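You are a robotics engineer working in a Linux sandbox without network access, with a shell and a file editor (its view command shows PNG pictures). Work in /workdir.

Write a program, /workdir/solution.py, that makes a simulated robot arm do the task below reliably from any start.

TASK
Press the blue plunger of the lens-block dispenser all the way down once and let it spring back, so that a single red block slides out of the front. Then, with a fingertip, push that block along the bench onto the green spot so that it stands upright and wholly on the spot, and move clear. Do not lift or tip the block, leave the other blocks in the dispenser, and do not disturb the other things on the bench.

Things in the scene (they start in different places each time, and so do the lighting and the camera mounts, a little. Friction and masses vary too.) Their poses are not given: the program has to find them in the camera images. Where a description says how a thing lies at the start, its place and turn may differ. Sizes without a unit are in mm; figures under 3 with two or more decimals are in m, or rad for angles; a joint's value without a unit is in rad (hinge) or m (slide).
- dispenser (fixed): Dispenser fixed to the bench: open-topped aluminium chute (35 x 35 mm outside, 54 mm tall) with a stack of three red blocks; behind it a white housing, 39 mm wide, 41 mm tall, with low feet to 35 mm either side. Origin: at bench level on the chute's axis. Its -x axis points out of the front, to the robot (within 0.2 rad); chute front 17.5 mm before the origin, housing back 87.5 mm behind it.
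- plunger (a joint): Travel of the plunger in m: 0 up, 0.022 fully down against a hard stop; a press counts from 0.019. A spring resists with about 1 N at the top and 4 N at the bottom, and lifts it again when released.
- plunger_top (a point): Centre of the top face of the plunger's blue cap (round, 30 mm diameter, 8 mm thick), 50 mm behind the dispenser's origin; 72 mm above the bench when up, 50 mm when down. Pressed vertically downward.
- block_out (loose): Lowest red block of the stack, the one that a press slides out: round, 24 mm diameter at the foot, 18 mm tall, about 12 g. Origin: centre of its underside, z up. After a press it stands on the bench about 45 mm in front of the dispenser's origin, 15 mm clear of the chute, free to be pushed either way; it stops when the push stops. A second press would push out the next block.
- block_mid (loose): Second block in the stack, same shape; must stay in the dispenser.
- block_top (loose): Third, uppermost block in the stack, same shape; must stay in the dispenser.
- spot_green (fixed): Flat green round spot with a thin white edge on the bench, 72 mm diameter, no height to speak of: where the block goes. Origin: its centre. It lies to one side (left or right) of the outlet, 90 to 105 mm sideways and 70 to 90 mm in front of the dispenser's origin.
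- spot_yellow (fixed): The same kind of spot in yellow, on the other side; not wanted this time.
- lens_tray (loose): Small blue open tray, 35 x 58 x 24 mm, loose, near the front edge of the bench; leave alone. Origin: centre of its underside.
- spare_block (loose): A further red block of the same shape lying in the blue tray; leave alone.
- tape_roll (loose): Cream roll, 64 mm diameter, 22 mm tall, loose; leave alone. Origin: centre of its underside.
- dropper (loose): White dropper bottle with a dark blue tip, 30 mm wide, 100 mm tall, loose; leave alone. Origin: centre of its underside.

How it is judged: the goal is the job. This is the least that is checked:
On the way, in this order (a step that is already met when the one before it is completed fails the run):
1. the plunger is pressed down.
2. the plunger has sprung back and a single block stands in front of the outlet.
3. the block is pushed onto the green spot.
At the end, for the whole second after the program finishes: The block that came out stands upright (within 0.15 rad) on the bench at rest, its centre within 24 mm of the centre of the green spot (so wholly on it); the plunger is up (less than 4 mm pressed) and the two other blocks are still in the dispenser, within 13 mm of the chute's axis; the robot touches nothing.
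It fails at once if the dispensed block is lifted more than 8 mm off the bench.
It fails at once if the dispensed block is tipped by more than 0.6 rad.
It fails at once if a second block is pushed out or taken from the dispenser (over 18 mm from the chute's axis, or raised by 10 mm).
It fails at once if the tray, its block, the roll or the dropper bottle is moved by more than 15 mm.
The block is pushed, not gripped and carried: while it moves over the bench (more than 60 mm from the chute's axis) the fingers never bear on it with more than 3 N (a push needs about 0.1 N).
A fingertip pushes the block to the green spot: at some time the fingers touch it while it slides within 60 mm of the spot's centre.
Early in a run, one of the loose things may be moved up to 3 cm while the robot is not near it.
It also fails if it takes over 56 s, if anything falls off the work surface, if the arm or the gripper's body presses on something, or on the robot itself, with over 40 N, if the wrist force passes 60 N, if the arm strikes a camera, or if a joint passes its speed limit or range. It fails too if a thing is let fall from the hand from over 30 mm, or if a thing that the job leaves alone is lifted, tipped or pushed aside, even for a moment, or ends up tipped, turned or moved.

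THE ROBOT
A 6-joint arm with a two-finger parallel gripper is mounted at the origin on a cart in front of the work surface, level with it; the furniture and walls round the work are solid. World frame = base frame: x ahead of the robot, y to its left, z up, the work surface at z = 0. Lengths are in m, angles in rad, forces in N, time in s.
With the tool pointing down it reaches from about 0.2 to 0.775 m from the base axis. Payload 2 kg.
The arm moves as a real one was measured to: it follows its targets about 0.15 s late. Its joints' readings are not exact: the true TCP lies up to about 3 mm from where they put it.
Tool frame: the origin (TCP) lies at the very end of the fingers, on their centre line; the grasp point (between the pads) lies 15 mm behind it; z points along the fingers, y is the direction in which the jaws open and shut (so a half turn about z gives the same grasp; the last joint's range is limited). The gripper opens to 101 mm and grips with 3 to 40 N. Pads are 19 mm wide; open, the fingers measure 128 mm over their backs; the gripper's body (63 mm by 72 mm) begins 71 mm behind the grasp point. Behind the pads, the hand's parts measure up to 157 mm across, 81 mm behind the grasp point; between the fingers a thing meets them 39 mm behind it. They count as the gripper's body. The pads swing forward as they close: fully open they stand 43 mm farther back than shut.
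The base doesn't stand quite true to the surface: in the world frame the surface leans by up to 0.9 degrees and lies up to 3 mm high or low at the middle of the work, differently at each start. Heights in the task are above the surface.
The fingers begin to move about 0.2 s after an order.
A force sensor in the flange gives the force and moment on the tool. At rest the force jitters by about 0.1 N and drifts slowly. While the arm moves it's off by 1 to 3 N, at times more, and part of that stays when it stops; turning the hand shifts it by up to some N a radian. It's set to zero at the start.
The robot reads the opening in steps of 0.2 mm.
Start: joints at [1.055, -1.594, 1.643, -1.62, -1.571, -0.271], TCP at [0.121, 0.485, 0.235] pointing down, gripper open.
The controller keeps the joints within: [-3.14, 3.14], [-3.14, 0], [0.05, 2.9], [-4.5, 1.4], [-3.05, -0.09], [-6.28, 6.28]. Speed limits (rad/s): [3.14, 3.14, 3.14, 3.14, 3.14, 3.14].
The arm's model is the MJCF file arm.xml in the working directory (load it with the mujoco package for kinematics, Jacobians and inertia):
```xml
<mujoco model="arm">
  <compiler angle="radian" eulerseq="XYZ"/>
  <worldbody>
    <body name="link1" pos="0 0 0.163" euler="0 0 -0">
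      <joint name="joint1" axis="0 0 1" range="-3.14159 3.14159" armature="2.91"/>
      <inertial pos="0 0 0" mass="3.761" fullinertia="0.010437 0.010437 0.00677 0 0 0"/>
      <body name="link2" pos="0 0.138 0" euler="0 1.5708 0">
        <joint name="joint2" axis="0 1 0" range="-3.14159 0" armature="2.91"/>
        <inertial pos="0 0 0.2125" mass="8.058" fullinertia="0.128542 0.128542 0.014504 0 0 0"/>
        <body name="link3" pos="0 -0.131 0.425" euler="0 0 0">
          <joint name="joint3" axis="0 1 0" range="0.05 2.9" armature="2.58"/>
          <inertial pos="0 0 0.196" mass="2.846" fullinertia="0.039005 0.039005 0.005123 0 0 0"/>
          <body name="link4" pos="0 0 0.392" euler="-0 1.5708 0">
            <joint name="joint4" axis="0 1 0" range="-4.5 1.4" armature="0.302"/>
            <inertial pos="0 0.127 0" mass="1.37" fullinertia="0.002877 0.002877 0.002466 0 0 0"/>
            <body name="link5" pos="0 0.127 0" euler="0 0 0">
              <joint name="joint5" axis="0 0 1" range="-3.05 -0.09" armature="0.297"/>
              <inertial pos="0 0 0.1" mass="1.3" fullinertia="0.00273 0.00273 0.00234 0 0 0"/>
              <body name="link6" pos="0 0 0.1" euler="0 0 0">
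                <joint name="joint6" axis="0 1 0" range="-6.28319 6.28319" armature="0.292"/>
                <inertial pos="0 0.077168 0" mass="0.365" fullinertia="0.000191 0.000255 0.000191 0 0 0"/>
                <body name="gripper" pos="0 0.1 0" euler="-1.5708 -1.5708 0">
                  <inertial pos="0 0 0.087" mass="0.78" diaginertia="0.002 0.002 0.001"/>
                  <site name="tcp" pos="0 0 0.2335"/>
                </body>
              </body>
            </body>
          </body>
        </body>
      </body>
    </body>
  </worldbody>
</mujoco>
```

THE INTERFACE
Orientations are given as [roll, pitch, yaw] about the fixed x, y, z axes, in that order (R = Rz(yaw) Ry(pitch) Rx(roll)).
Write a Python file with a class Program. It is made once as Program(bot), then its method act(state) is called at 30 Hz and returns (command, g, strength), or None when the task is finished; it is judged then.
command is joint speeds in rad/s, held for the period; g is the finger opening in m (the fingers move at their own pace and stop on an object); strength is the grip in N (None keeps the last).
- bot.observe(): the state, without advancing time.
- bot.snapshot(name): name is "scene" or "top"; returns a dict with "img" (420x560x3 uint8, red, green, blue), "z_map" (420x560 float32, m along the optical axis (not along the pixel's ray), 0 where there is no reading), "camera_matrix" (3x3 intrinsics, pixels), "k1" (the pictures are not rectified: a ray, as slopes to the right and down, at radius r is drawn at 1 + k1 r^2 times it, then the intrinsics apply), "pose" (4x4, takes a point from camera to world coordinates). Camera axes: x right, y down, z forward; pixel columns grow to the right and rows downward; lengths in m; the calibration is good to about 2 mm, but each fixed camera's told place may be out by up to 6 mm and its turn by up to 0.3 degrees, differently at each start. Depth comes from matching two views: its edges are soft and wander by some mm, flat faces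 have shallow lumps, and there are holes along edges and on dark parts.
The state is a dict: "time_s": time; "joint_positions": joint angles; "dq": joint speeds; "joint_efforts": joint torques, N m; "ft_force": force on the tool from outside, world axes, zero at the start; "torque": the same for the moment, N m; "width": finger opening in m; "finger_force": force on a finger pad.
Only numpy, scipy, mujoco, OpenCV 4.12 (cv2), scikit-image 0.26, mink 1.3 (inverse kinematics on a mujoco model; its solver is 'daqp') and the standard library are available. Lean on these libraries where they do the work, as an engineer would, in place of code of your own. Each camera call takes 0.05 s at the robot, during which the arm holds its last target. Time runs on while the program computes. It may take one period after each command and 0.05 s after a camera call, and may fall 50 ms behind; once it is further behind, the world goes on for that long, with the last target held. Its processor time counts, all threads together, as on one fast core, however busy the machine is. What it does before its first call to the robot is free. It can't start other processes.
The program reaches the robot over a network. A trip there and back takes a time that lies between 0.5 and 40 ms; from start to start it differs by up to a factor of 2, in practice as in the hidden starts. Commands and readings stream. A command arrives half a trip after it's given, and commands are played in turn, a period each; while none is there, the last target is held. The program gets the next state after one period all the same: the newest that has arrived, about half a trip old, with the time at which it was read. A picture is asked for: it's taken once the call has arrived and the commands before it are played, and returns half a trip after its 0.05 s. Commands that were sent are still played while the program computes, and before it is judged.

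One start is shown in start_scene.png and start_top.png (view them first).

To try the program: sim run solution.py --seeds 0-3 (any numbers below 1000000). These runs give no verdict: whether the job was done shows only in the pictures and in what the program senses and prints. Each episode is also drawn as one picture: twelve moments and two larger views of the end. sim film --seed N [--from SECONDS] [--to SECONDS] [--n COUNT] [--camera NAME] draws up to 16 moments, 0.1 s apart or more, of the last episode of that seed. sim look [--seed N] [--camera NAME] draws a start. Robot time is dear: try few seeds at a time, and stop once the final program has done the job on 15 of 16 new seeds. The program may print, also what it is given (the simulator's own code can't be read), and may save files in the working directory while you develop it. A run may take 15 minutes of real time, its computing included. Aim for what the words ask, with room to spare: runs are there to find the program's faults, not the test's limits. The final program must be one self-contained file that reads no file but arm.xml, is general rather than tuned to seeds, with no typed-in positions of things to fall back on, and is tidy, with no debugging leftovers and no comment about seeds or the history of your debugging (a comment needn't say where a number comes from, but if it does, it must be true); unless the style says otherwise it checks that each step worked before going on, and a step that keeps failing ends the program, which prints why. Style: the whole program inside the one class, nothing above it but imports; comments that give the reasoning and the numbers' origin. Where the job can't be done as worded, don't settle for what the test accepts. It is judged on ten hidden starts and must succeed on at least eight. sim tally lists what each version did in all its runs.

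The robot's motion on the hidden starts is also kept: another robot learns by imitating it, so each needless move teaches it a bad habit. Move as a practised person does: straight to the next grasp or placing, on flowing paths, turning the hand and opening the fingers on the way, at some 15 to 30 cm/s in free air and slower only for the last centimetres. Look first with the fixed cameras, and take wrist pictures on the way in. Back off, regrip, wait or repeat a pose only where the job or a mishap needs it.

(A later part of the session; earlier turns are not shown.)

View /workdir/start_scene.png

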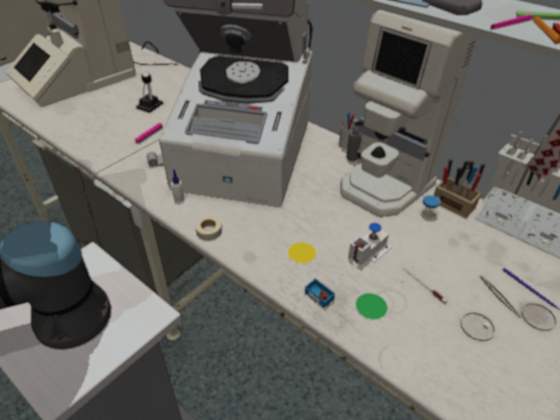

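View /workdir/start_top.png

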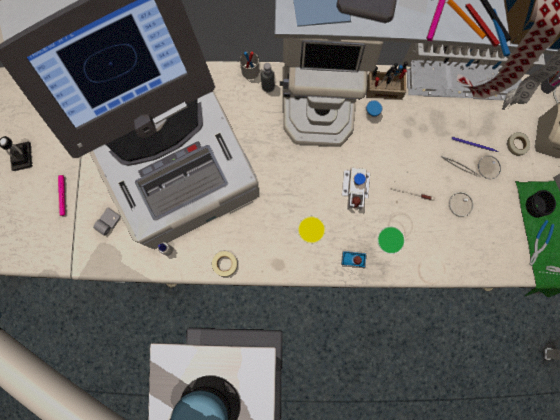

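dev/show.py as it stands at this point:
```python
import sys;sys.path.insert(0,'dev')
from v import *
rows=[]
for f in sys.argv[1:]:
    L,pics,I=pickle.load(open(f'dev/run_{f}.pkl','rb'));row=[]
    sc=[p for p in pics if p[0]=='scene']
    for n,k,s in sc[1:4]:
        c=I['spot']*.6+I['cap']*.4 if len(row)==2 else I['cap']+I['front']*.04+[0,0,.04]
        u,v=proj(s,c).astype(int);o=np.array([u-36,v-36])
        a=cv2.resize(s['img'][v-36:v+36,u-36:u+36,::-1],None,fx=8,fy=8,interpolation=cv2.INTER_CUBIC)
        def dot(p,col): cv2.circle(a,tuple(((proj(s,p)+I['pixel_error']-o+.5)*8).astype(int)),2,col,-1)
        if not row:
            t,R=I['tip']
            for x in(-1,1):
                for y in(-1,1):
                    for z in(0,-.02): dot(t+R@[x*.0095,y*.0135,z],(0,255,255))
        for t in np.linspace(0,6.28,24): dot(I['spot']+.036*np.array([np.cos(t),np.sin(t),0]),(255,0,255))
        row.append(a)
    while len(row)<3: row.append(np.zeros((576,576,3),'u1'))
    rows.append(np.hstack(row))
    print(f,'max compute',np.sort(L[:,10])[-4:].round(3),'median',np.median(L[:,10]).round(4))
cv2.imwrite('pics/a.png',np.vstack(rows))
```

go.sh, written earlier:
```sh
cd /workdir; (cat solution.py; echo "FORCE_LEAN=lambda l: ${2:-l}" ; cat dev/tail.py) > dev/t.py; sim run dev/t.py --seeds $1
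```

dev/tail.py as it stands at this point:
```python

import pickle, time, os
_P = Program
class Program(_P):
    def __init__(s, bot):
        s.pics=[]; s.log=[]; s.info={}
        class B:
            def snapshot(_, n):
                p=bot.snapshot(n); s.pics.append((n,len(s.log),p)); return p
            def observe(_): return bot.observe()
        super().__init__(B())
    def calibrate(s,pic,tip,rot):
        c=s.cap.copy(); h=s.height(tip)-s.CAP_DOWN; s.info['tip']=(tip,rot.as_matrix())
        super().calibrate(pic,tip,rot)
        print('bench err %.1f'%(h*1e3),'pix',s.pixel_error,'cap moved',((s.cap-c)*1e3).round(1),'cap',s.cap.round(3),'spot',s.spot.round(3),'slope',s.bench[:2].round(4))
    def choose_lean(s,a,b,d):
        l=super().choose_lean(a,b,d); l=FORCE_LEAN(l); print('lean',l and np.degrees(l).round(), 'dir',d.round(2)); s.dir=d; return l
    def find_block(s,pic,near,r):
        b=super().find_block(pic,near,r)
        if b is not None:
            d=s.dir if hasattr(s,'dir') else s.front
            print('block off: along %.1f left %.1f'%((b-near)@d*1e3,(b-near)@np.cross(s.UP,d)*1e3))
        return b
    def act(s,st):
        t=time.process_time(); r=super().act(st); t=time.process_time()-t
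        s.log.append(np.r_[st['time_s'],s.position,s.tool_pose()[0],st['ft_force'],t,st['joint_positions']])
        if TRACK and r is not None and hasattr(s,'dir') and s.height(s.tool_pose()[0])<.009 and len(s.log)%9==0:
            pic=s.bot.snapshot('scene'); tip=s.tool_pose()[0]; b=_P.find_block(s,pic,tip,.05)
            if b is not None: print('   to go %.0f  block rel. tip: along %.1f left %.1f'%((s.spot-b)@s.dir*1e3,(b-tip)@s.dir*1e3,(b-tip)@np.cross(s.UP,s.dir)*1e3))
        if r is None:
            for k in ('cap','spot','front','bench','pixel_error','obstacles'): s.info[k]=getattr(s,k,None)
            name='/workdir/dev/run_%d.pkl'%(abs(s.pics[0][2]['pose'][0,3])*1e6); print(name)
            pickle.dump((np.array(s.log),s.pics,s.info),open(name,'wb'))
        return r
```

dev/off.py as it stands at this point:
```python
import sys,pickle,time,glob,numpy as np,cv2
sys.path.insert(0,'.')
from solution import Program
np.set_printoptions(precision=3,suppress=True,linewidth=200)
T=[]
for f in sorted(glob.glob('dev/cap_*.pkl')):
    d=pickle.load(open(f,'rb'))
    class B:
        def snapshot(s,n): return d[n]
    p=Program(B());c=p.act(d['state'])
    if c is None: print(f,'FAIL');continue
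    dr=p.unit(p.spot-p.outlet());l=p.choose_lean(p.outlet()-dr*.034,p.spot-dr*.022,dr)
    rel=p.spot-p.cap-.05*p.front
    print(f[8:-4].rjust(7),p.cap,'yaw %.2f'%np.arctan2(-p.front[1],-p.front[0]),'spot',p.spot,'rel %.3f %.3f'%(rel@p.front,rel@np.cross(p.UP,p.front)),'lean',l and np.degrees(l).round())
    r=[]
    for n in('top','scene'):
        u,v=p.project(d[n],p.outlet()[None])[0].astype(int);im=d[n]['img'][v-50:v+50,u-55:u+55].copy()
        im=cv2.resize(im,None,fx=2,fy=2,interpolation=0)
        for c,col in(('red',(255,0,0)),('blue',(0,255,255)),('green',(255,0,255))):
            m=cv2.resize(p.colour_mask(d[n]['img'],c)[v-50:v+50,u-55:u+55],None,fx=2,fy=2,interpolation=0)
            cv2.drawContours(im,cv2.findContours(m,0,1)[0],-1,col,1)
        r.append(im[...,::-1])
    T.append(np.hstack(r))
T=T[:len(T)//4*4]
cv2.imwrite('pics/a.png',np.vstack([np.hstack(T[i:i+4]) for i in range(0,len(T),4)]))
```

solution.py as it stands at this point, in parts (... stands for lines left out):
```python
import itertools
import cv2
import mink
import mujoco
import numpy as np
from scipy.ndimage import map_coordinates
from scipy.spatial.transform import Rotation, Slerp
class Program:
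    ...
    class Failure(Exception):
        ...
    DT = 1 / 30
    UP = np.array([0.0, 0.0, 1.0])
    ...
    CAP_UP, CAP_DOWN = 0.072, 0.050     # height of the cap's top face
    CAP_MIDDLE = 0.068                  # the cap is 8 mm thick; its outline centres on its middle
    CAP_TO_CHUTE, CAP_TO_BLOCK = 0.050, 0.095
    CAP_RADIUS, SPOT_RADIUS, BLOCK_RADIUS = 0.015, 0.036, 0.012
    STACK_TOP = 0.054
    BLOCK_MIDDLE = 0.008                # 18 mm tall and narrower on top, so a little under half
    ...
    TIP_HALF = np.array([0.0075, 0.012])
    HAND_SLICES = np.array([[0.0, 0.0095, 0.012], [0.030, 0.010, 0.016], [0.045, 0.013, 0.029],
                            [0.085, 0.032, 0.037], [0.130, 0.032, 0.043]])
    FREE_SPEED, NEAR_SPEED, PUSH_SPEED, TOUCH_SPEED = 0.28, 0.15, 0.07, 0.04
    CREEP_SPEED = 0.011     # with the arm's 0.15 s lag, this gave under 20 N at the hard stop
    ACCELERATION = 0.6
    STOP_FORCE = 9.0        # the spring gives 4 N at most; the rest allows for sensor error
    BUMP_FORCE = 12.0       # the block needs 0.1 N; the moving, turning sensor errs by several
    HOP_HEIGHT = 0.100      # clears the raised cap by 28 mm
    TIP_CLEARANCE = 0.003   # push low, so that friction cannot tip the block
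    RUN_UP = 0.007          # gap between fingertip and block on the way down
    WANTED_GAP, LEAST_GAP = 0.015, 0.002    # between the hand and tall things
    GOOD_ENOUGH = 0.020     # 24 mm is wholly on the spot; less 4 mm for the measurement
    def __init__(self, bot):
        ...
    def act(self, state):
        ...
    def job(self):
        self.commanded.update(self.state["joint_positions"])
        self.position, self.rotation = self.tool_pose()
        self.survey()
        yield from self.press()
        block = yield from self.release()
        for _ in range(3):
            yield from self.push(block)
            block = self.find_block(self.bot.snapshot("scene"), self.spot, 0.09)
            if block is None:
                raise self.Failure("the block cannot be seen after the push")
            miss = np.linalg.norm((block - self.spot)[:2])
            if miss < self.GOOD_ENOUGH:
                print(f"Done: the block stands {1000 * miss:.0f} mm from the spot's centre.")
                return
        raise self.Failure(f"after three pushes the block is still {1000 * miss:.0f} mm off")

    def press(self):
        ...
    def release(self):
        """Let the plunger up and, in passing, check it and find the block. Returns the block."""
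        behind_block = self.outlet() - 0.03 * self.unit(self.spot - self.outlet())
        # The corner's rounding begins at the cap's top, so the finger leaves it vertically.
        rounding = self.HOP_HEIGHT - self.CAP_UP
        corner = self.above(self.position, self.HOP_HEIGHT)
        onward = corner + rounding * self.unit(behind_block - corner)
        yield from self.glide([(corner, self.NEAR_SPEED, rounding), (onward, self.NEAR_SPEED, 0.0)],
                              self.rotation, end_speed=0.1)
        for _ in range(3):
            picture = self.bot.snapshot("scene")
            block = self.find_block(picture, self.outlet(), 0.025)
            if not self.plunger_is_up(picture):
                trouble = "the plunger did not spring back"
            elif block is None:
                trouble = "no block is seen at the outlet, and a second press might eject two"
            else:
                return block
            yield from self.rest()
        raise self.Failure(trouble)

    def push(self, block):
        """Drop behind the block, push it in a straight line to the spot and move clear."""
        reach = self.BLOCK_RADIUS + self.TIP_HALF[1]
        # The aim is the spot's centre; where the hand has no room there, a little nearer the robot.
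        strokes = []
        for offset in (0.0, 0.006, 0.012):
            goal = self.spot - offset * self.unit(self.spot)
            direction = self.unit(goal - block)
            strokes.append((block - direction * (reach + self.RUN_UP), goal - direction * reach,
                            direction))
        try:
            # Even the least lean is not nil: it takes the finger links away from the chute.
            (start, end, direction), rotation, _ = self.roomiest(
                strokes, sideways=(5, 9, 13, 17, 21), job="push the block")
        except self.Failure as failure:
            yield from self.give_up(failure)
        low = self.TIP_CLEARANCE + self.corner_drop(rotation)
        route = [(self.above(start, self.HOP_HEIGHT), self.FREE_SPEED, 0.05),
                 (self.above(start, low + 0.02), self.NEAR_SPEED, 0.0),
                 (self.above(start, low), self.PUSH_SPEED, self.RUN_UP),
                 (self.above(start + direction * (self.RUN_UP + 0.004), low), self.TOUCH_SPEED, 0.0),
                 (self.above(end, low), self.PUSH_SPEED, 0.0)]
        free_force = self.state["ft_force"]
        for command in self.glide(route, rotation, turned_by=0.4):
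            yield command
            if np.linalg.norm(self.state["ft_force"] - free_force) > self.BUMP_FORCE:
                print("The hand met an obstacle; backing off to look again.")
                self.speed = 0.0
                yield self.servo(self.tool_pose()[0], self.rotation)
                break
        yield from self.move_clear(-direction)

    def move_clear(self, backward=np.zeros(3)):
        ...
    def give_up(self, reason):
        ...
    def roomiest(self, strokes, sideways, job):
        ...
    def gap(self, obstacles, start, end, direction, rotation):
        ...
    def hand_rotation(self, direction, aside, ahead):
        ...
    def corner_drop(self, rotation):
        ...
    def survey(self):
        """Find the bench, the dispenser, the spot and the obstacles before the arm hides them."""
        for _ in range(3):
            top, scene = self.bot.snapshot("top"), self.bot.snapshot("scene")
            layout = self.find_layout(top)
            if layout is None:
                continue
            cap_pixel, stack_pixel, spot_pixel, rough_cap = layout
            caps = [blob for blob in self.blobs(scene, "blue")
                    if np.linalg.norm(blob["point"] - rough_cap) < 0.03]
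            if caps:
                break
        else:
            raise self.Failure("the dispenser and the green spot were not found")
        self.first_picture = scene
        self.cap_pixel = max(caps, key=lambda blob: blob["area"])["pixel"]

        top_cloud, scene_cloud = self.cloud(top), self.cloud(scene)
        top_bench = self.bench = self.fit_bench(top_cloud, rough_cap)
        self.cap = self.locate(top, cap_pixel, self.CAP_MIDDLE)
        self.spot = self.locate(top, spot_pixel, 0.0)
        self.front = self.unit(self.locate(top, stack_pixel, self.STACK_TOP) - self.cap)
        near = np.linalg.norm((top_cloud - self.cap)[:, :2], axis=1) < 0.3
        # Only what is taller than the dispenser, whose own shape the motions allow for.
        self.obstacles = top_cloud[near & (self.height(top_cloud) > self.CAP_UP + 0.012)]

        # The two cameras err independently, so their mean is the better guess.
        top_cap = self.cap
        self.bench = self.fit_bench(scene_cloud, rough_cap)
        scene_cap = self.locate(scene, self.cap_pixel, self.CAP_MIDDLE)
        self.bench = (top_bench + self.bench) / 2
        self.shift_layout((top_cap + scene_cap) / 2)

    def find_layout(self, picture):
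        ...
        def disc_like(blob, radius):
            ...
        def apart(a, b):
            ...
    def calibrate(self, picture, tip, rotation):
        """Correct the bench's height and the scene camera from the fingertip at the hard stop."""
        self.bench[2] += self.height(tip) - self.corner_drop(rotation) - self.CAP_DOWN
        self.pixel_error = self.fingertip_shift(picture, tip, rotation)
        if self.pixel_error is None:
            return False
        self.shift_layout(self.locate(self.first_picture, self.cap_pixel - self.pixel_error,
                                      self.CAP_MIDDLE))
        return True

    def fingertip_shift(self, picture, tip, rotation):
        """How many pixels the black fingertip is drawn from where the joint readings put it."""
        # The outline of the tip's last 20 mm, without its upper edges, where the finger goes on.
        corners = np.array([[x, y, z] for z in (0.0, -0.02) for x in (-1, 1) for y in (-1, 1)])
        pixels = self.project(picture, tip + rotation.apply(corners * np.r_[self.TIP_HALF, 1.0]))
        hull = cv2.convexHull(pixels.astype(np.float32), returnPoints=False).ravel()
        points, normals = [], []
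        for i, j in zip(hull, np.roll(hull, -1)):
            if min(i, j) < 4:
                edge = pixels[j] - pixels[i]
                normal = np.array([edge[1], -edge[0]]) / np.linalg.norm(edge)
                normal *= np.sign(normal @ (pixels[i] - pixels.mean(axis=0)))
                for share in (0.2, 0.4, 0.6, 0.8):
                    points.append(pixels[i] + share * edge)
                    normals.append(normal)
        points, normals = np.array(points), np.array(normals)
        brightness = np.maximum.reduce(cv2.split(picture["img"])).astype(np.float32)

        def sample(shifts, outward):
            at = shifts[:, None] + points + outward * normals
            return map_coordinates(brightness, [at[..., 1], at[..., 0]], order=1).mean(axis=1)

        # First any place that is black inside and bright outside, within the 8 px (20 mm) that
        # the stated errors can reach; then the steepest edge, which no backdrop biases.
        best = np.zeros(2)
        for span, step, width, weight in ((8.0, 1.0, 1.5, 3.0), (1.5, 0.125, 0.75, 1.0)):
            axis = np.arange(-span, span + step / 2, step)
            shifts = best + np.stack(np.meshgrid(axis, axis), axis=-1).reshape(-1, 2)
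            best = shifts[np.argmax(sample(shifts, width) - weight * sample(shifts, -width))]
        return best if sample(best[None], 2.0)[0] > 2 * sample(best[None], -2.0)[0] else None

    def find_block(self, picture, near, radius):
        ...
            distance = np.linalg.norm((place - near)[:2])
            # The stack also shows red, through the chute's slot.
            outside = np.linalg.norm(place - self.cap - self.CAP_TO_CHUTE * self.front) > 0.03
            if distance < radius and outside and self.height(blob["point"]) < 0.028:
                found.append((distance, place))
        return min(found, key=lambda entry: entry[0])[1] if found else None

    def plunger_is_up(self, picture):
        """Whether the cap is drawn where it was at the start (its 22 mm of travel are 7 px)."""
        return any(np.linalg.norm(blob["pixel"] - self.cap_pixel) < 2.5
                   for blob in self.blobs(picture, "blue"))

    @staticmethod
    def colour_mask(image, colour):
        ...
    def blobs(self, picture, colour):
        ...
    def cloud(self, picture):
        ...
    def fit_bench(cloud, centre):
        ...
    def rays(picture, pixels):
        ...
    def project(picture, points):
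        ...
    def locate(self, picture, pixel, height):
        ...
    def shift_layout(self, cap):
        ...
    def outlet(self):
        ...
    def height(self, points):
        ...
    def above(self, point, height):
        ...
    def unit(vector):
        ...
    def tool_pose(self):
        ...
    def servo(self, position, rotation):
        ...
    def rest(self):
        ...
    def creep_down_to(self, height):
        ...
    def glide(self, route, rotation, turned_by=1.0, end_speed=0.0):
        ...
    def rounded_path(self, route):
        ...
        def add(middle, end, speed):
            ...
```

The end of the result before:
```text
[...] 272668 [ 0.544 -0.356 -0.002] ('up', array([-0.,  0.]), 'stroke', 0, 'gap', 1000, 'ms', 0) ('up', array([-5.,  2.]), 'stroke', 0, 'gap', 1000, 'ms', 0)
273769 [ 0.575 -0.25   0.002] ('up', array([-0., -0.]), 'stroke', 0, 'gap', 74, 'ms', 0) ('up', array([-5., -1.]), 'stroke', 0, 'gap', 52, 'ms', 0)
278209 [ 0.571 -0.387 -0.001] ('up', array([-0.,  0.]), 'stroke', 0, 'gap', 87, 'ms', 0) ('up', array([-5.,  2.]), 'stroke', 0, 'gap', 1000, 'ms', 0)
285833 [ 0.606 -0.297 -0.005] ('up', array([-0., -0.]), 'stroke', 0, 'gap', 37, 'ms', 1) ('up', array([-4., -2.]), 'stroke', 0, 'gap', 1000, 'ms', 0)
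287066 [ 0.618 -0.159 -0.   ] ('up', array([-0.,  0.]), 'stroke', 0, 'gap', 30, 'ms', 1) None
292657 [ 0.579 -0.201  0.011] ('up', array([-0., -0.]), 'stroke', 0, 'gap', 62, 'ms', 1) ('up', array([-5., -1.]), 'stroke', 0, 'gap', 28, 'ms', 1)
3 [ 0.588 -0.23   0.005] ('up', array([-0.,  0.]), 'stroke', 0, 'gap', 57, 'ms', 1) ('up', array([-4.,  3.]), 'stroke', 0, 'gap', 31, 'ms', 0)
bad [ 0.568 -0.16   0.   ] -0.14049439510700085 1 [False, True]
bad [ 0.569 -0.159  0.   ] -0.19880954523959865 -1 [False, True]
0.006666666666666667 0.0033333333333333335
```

```bash
cd /workdir; python - <<'E'
t=open('dev/tail.py').read()
i=t.index("    def choose_lean");j=t.index("    def find_block")
t=t[:i]+'''    def roomiest(s,strokes,sideways,job):
        if 'push' in job: sideways=FORCE_LEAN(sideways)
        b=super().roomiest(strokes,sideways,job); print(job,'up',(-np.degrees(np.arcsin(b[1].as_matrix()[:2,2]))).round(),'stroke',[x is b[0] for x in strokes].index(True),'gap %.0f'%(b[2]*1e3),'dir',b[0][2].round(2))
        if 'push' in job: s.dir=b[0][2]
        return b
'''+t[j:]
t=t.replace("        super().calibrate(pic,tip,rot)\n","        ok=super().calibrate(pic,tip,rot)\n").replace("s.bench[:2].round(4))\n","s.bench[:2].round(4)); return ok\n")
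open('dev/tail.py','w').write(t)
E
bash dev/go.sh 0,2,3,16 2>&1 | grep -v drawn
```

```text
seed 0: ran (11.75 s)
  peaks (forces smoothed over 0.04 s; joint_speed as a share of its limit): {'wrist_N': 17.29, 'joint_speed': 0.25}
  printed:
    press the plunger up [-0.  0.] stroke 0 gap 57 dir [-0.5  -0.86 -0.  ]
    bench err -4.8 pix [ 0.25 -1.25] cap moved [-1.8 -0.2 -4.8] cap [ 0.586 -0.23   0.001] spot [ 0.437 -0.305  0.   ] slope [-0.0049  0.0145]
    block off: along 4.3 left 5.5
    push the block up [-4.  2.] stroke 0 gap 39 dir [-0.48 -0.88 -0.  ]
    block off: along 2.0 left 1.1
    Done: the block stands 2 mm from the spot's centre.
    /workdir/dev/run_275311.pkl
seed 2: ran (11.58 s)
  peaks (forces smoothed over 0.04 s; joint_speed as a share of its limit): {'wrist_N': 16.94, 'joint_speed': 0.28}
  printed:
    press the plunger up [-0. -0.] stroke 0 gap 55 dir [-0.09  1.    0.  ]
    bench err -2.6 pix [-2.5 -1.5] cap moved [-2.7 -4.9 -2.6] cap [ 0.594 -0.238 -0.003] spot [ 0.491 -0.119 -0.001] slope [0.0022 0.0141]
    block off: along 1.8 left 2.5
    push the block up [-13.  -1.] stroke 0 gap 20 dir [-0.07  1.    0.  ]
    block off: along -5.0 left 1.2
    Done: the block stands 5 mm from the spot's centre.
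    /workdir/dev/run_257323.pkl
seed 3: ran (11.45 s)
  peaks (forces smoothed over 0.04 s; joint_speed as a share of its limit): {'wrist_N': 16.22, 'joint_speed': 0.24}
  printed:
    press the plunger up [-0. -0.] stroke 0 gap 28 dir [-0.39  0.92 -0.  ]
    bench err -0.6 pix [-0.25  -1.375] cap moved [-3.1 -0.3 -0.6] cap [ 0.605 -0.219 -0.002] spot [ 0.469 -0.124 -0.004] slope [0.0118 0.0026]
    block off: along 1.4 left 3.2
    push the block up [-5. -2.] stroke 0 gap 29 dir [-0.37  0.93 -0.  ]
    block off: along -5.2 left 4.6
    Done: the block stands 7 mm from the spot's centre.
    /workdir/dev/run_255601.pkl
seed 16: ran (11.18 s)
  peaks (forces smoothed over 0.04 s; joint_speed as a share of its limit): {'wrist_N': 18.14, 'joint_speed': 0.25}
  printed:
    press the plunger up [-0.  0.] stroke 0 gap 29 dir [-0.33 -0.94  0.  ]
    bench err -0.8 pix [-0.125 -2.375] cap moved [-2.8 -1.1 -0.8] cap [ 0.57  -0.182  0.001] spot [ 0.439 -0.288  0.002] slope [-0.0012 -0.0045]
    block off: along -0.4 left 2.1
    push the block up [-5.  2.] stroke 0 gap 20 dir [-0.34 -0.94  0.  ]
    block off: along 0.9 left 1.3
    Done: the block stands 2 mm from the spot's centre.
    /workdir/dev/run_252000.pkl
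4 run
```

```bash
cd /workdir; sed -i 's/BLOCK_MIDDLE = 0.008  .*/BLOCK_MIDDLE = 0.0065               # where the outline of the tapered block centres, seen aslant/' solution.py
cat >> dev/tail.py <<'E'
    def job(s):
        yield from super().job()
        if not VERIFY: return
        yield from s.glide([(s.position+[0,-.17,.03],.28,0.)],s.rotation); yield from s.rest()
        pic=s.bot.snapshot('top')
        g=min(s.blobs(pic,'green'),key=lambda b:np.linalg.norm(b['point']-s.spot)); r=min(s.blobs(pic,'red'),key=lambda b:np.linalg.norm(b['point']-s.spot))
        e=s.locate(pic,r['pixel'],.009)-s.locate(pic,np.array(cv2.fitEllipse(cv2.convexHull(g['pixels']))[0]),0)
        print('TOP: along %.1f left %.1f'%(e@s.dir*1e3,e@np.cross(s.UP,s.dir)*1e3))
E
sed -i 's/echo "TRACK/echo "VERIFY=${4:-0}; TRACK/' dev/go.sh
bash dev/go.sh 10,12,17,18,19,25 l 0 1 2>&1 | grep -vE 'drawn|pkl|press the'
python - <<'E'
import sys,pickle,glob,numpy as np
sys.path.insert(0,'.')
from solution import Program
E=[]
for f in sorted(glob.glob('dev/cap_*.pkl')):
    d=pickle.load(open(f,'rb'))
    class B:
        def snapshot(s,n): return d[n]
    p=Program(B());p.act(d['state'])
    bt=p.fit_bench(p.cloud(d['top']),p.cap);bs=p.fit_bench(p.cloud(d['scene']),p.cap);c=np.r_[p.cap[:2],1]
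    p.bench=bt;t=p.locate(d['top'],p.find_layout(d['top'])[0],.068)+[0,0,.068]
    E.append(np.r_[p.cap_pixel-p.project(d['scene'],t[None])[0],bt@c*1e3,bs@c*1e3])
print(np.mean(E,0),np.std(E,0))
E
```

```text
seed 10: ran (13.1 s)
  peaks (forces smoothed over 0.04 s; joint_speed as a share of its limit): {'wrist_N': 13.79, 'joint_speed': 0.28}
  printed:
    bench err -1.3 pix [-0.25  -2.875] cap moved [-1.5 -2.5 -1.3] cap [ 0.57  -0.389 -0.002] spot [ 0.434 -0.472 -0.001] slope [-0.0126  0.0086]
    block off: along 1.7 left 6.6
    push the block up [-5.  2.] stroke 0 gap 1000 dir [-0.39 -0.92 -0.  ]
    block off: along -1.7 left -1.4
    Done: the block stands 2 mm from the spot's centre.
    TOP: along -3.7 left -2.1
seed 12: ran (12.77 s)
  peaks (forces smoothed over 0.04 s; joint_speed as a share of its limit): {'wrist_N': 15.05, 'joint_speed': 0.25}
  printed:
    bench err -0.3 pix [ 0.875 -0.375] cap moved [-1.3 -1.8 -0.3] cap [ 0.581 -0.245  0.001] spot [ 0.466 -0.126 -0.   ] slope [ 0.0098 -0.0072]
    block off: along 1.1 left 3.2
    push the block up [-5. -1.] stroke 0 gap 35 dir [-0.17  0.98 -0.  ]
    block off: along -2.6 left 2.2
    Done: the block stands 3 mm from the spot's centre.
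    TOP: along -1.5 left -0.7
seed 17: ran (13.27 s)
  peaks (forces smoothed over 0.04 s; joint_speed as a share of its limit): {'wrist_N': 13.64, 'joint_speed': 0.28}
  printed:
    bench err -2.7 pix [-1.    -3.125] cap moved [-0.7 -5.2 -2.7] cap [ 0.555 -0.383 -0.003] spot [ 0.432 -0.277 -0.001] slope [0.0001 0.0114]
    block off: along 1.2 left 5.1
    push the block up [-5. -1.] stroke 0 gap 1000 dir [-0.25  0.97  0.  ]
    block off: along -3.4 left -2.8
    Done: the block stands 4 mm from the spot's centre.
    TOP: along -2.0 left -4.2
seed 18: ran (12.37 s)
  peaks (forces smoothed over 0.04 s; joint_speed as a share of its limit): {'wrist_N': 14.82, 'joint_speed': 0.27}
  printed:
    bench err 5.1 pix [ 1.625 -0.75 ] cap moved [-4.9 -2.2  5.1] cap [ 0.541 -0.313  0.001] spot [ 0.435 -0.192  0.001] slope [0.0098 0.0065]
    block off: along 1.2 left 4.0
    push the block up [-5. -1.] stroke 0 gap 1000 dir [-0.1   0.99  0.  ]
    block off: along -3.6 left -2.0
    Done: the block stands 4 mm from the spot's centre.
    TOP: along -1.0 left -4.0
seed 19: ran (12.37 s)
  peaks (forces smoothed over 0.04 s; joint_speed as a share of its limit): {'wrist_N': 17.35, 'joint_speed': 0.25}
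  printed:
    bench err 3.0 pix [-2.5  0.5] cap moved [-1.3 -7.2  2.9] cap [ 0.578 -0.251 -0.001] spot [ 0.441 -0.332 -0.003] slope [0.0058 0.0069]
    block off: along 1.2 left -0.2
    push the block up [-5.  2.] stroke 0 gap 1000 dir [-0.4  -0.92 -0.  ]
    block off: along 0.4 left 4.0
    Done: the block stands 4 mm from the spot's centre.
    TOP: along -1.0 left 3.4
seed 25: ran (12.77 s)
  peaks (forces smoothed over 0.04 s; joint_speed as a share of its limit): {'wrist_N': 16.2, 'joint_speed': 0.28}
  printed:
    bench err 1.4 pix [1.25  1.875] cap moved [2.2 2.6 1.3] cap [ 0.546 -0.353 -0.001] spot [ 0.408 -0.446  0.002] slope [-0.0173 -0.0054]
    block off: along 1.9 left 3.4
    push the block up [-5.  2.] stroke 0 gap 1000 dir [-0.39 -0.92  0.  ]
    block off: along 1.2 left -1.3
    Done: the block stands 2 mm from the spot's centre.
    TOP: along -2.7 left 0.9
6 run
[ 0.42757946 -0.19974293  0.49051443 -0.20437363] [2.03171743 1.64171312 4.69440811 4.56599687]
```

```bash
cd /workdir; python - <<'E'
s=open('solution.py').read()
a='''        self.bench = (top_bench + self.bench) / 2
'''
assert a in s
s=s.replace(a,a+'''        # Their heights err by more than the bench may lie off z = 0, so they get a third's weight.
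        self.bench[2] -= 2 / 3 * self.above(top_cap, 0.0)[2]
''')
open('solution.py','w').write(s)
E
cat >> dev/tail.py <<'E'
    def push(s,block):
        if not hasattr(s,'once'):
            s.once=1; d=s.unit(s.spot-block); n=np.cross(s.UP,d); n*=np.sign(n[0]); block=block+OFF*n; s.spot=s.spot+OFF*n
            yield from super().push(block); s.spot=s.spot-OFF*n
        else: yield from super().push(block)
    def hand_rotation(s,d,a,b):
        return super().hand_rotation(d,a,b+(AHEAD if a else 0))
E
sed -i 's/echo "VERIFY/echo "OFF=${5:-0}; AHEAD=${6:-0}; VERIFY/' dev/go.sh
F='drawn|press the|bench err|^[0-9] run'
(echo +4; bash dev/go.sh 17 l 0 0 0.004; echo -5;  bash dev/go.sh 19 l 0 0 -0.005; echo -12; bash dev/go.sh 18 l 0 0 -0.012; echo lean; bash dev/go.sh 12 '(21,)' 0 0 0 -0.24;  bash dev/go.sh 25 '(21,)' 0 0 0 0.24) 2>&1 | grep -vE "$F"
```

```text
+4
seed 17: ran (11.95 s)
  peaks (forces smoothed over 0.04 s; joint_speed as a share of its limit): {'wrist_N': 14.77, 'joint_speed': 0.28}
  printed:
    block off: along 1.4 left 5.1
    push the block up [-5. -1.] stroke 0 gap 1000 dir [-0.25  0.97  0.  ]
    block off: along -3.9 left -2.8
    Done: the block stands 5 mm from the spot's centre.
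    /workdir/dev/run_267480.pkl
-5
seed 19: ran (11.35 s)
  peaks (forces smoothed over 0.04 s; joint_speed as a share of its limit): {'wrist_N': 15.45, 'joint_speed': 0.25}
  printed:
    block off: along 1.3 left -0.1
    push the block up [-5.  2.] stroke 0 gap 1000 dir [-0.4  -0.92 -0.  ]
    block off: along 0.5 left 3.8
    Done: the block stands 4 mm from the spot's centre.
    /workdir/dev/run_244522.pkl
-12
seed 18: ran (11.38 s)
  peaks (forces smoothed over 0.04 s; joint_speed as a share of its limit): {'wrist_N': 14.22, 'joint_speed': 0.27}
  printed:
    block off: along 0.9 left 4.3
    push the block up [-5. -1.] stroke 0 gap 1000 dir [-0.1   0.99  0.  ]
    Stopped: the block cannot be seen after the push
    /workdir/dev/run_228527.pkl
lean
seed 12: ran (11.32 s)
  peaks (forces smoothed over 0.04 s; joint_speed as a share of its limit): {'wrist_N': 15.96, 'joint_speed': 0.29}
  printed:
    block off: along 1.3 left 3.2
    push the block up [-18. -16.] stroke 0 gap 58 dir [-0.17  0.99 -0.  ]
    block off: along -6.6 left -4.9
    Done: the block stands 8 mm from the spot's centre.
    /workdir/dev/run_242184.pkl
seed 25: ran (11.55 s)
  peaks (forces smoothed over 0.04 s; joint_speed as a share of its limit): {'wrist_N': 15.51, 'joint_speed': 0.37}
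  printed:
    block off: along 1.6 left 3.1
    push the block up [-25.  -4.] stroke 0 gap 1000 dir [-0.39 -0.92  0.  ]
    block off: along 1.0 left -3.4
    Done: the block stands 4 mm from the spot's centre.
    /workdir/dev/run_272668.pkl
```

```bash
cd /workdir; python dev/show.py 228527 242184 272668
```

View /workdir/pics/a.png

```text
228527 max compute [0.006 0.006 0.012 0.042] median 0.0
242184 max compute [0.007 0.009 0.013 0.047] median 0.0
272668 max compute [0.005 0.009 0.009 0.041] median 0.0
```

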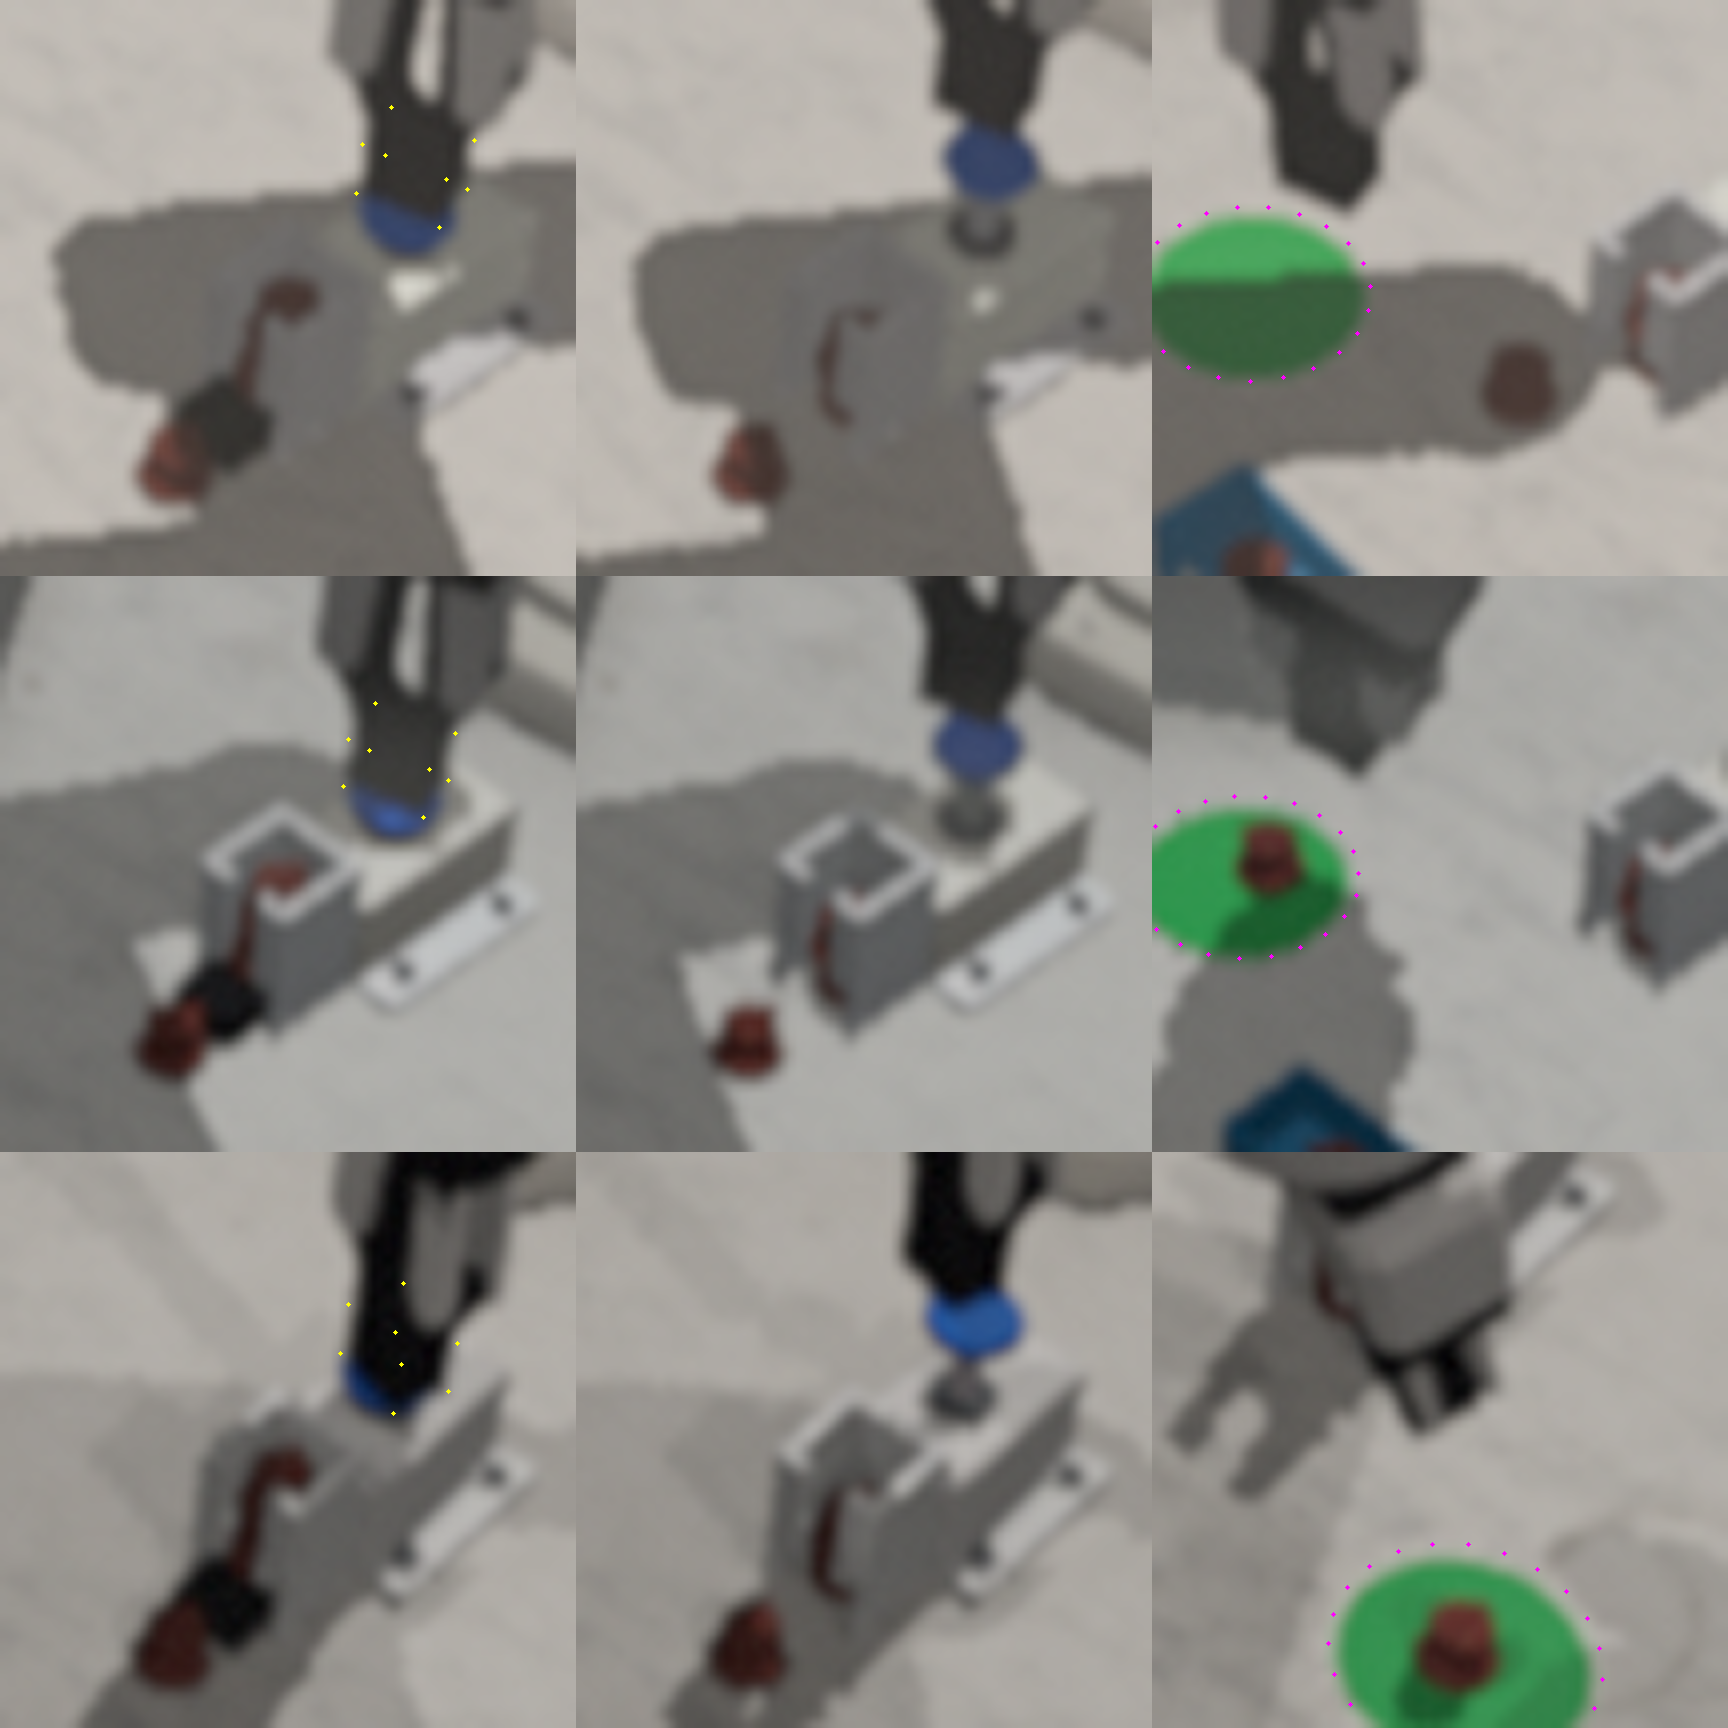

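```bash
cd /workdir; cp solution.py dev/old.py; python - <<'E'
s=open('solution.py').read()
def rep(a,b):
    global s
    assert a in s,a
    s=s.replace(a,b)
def between(a,b,new):
    global s
    i=s.index(a);j=s.index(b,i);s=s[:i]+new+s[j:]
rep('''        brightness = np.maximum.reduce(cv2.split(picture["img"])).astype(np.float32)
''','''        # Colour counts as brightness too, so that even a shaded cap stands out from the finger.
        channels = cv2.split(picture["img"].astype(np.float32))
        brightness = 2 * np.maximum.reduce(channels) - np.minimum.reduce(channels)
''')
rep("(8.0, 1.0, 1.5, 3.0)","(8.0, 1.0, 1.5, 1.5)")
rep("return best if sample(best[None], 2.0)[0] > 2 * sample(best[None], -2.0)[0] else None",
    "contrast = sample(best[None], 1.5) - sample(best[None], -1.5)\n        return best if contrast[0] > 20 else None")
between("    def find_block","    def plunger_is_up",'''    def find_block(self, picture, toward):
        """Where the block stands, on or beside the line from the outlet to toward, or None."""
        line = toward - self.outlet()
        found = []
        for blob in self.blobs(picture, "red"):
            place = self.locate(picture, blob["pixel"] - self.pixel_error, self.BLOCK_MIDDLE)
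            share = np.clip((place - self.outlet()) @ line / max(line @ line, 1e-9), 0, 1)
            distance = np.linalg.norm(place - self.outlet() - share * line)
            # The stack shows red too, through the chute's slot; the tray's block is farther off.
            outside = np.linalg.norm(place - self.cap - self.CAP_TO_CHUTE * self.front) > 0.028
            if distance < 0.035 and outside and self.height(blob["point"]) < 0.028:
                found.append((distance, place))
        return min(found, key=lambda entry: entry[0])[1] if found else None

''')
rep("self.find_block(picture, self.outlet(), 0.025)","self.find_block(picture, self.outlet())")
rep('self.spot, 0.09)','self.spot)')
open('solution.py','w').write(s)
t=open('dev/tail.py').read()
t=t.replace("def find_block(s,pic,near,r)","def find_block(s,pic,near)").replace("find_block(pic,near,r)","find_block(pic,near)").replace("_P.find_block(s,pic,tip,.05)","_P.find_block(s,pic,s.spot)")
open('dev/tail.py','w').write(t)
E
cat > dev/rob.py <<'E'
import sys,pickle,glob,numpy as np,cv2
sys.path[:0]=['.','dev']
from solution import Program
from old import Program as Old
from scipy.spatial.transform import Rotation
np.set_printoptions(precision=1,suppress=True,linewidth=200)
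rng=np.random.default_rng(0)
for f in sorted(glob.glob('dev/run_*.pkl')):
    L,pics,I=pickle.load(open(f,'rb'));p=Program(None);p.__dict__.update(I);o=Old(None)
    t,R=I['tip'];R=Rotation.from_matrix(R);s=pics[2][2];base=p.fingertip_shift(s,t,R)
    u,v=p.project(s,t[None])[0];X,Y=np.meshgrid(np.arange(560),np.arange(420));w=[];wo=[]
    for k in range(20):
        g=.4*np.exp(-((X-u-rng.uniform(-8,8))**2+(Y-v-rng.uniform(-8,8))**2)/2/rng.uniform(8,30)**2)[...,None]
        s2=dict(s,img=(s['img']*(1-g)+g*150).astype('u1'))
        for q,W in((p,w),(o,wo)):
            r=q.fingertip_shift(s2,t,R);W.append(99 if r is None else np.linalg.norm(r-base))
    # blocks: number of red candidates, pixels, and stack distance margins
    out=[]
    for n,k,s in pics[3:]:
        if n!='scene':continue
        b=p.find_block(s,p.spot)
        c=[(len(x['pixels']),round(1e3*p.height(x['point'])),round(1e3*np.linalg.norm(p.locate(s,x['pixel']-p.pixel_error,.0065)-p.cap-.05*p.front)),round(1e3*np.linalg.norm(p.locate(s,x['pixel']-p.pixel_error,.0065)-p.outlet()))) for x in p.blobs(s,'red') if np.linalg.norm(x['point']-(p.outlet()+p.spot)/2)<.1 ]
        out.append([x for x in c if x[2]<60 or x[0]<30])
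    print(f[8:-4],base,base-I['pixel_error'],'glare worst new %.1f old %.1f'%(max(w),max(wo)),out[:2])
E
python dev/rob.py
```

```text
228527 [ 1.6 -0.8] [0. 0.] glare worst new 0.2 old 99.0 [[(64, 8, 46, 4)], [(18, 20, 14, 50), (56, 8, 46, 14)]]
242184 [ 0.8 -0.4] [-0.1  0. ] glare worst new 0.1 old 99.0 [[(25, 20, 10, 45), (60, 8, 46, 4)], [(28, 8, 122, 102), (24, 21, 10, 45)]]
244522 [-2.5  0.6] [0.  0.1] glare worst new 0.2 old 99.0 [[(56, 8, 46, 1)], []]
252000 [-0.2 -2.5] [-0.1 -0.1] glare worst new 0.2 old 0.3 [[(35, 22, 9, 47), (67, 11, 43, 2)], [(51, 30, 10, 50)]]
255601 [-0.2 -1.4] [0. 0.] glare worst new 0.1 old 99.0 [[(30, 22, 9, 49), (63, 9, 45, 3), (23, 15, 143, 98)], [(43, 23, 11, 50), (26, 10, 126, 101), (25, 13, 142, 97)]]
257323 [-2.6 -1.5] [-0.1  0. ] glare worst new 0.1 old 0.3 [[(15, 20, 9, 38), (55, 11, 46, 2)], [(28, 12, 120, 100), (16, 19, 10, 37)]]
267480 [-1.1 -3. ] [0.  0.1] glare worst new 0.4 old 3.6 [[(51, 22, 5, 45), (82, 11, 47, 5)], [(60, 23, 7, 47)]]
272668 [1.1 1.6] [-0.1 -0.2] glare worst new 0.2 old 0.3 [[(28, 17, 6, 44), (80, 8, 47, 4)], [(13, 8, 11, 34)]]
275311 [ 0.2 -1.1] [0.  0.1] glare worst new 0.2 old 99.0 [[(32, 15, 49, 6)], []]
278209 [-0.4 -2.9] [-0.1  0. ] glare worst new 0.2 old 99.0 [[(30, 25, 8, 46), (66, 15, 47, 7)], [(31, 25, 8, 46)]]
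291709 [ 0.4 -2. ] [0.4 0.5] glare worst new 0.3 old 0.3 [[(50, 20, 7, 49), (58, 8, 46, 2)], [(47, 16, 5, 45), (27, 10, 139, 94)]]
```

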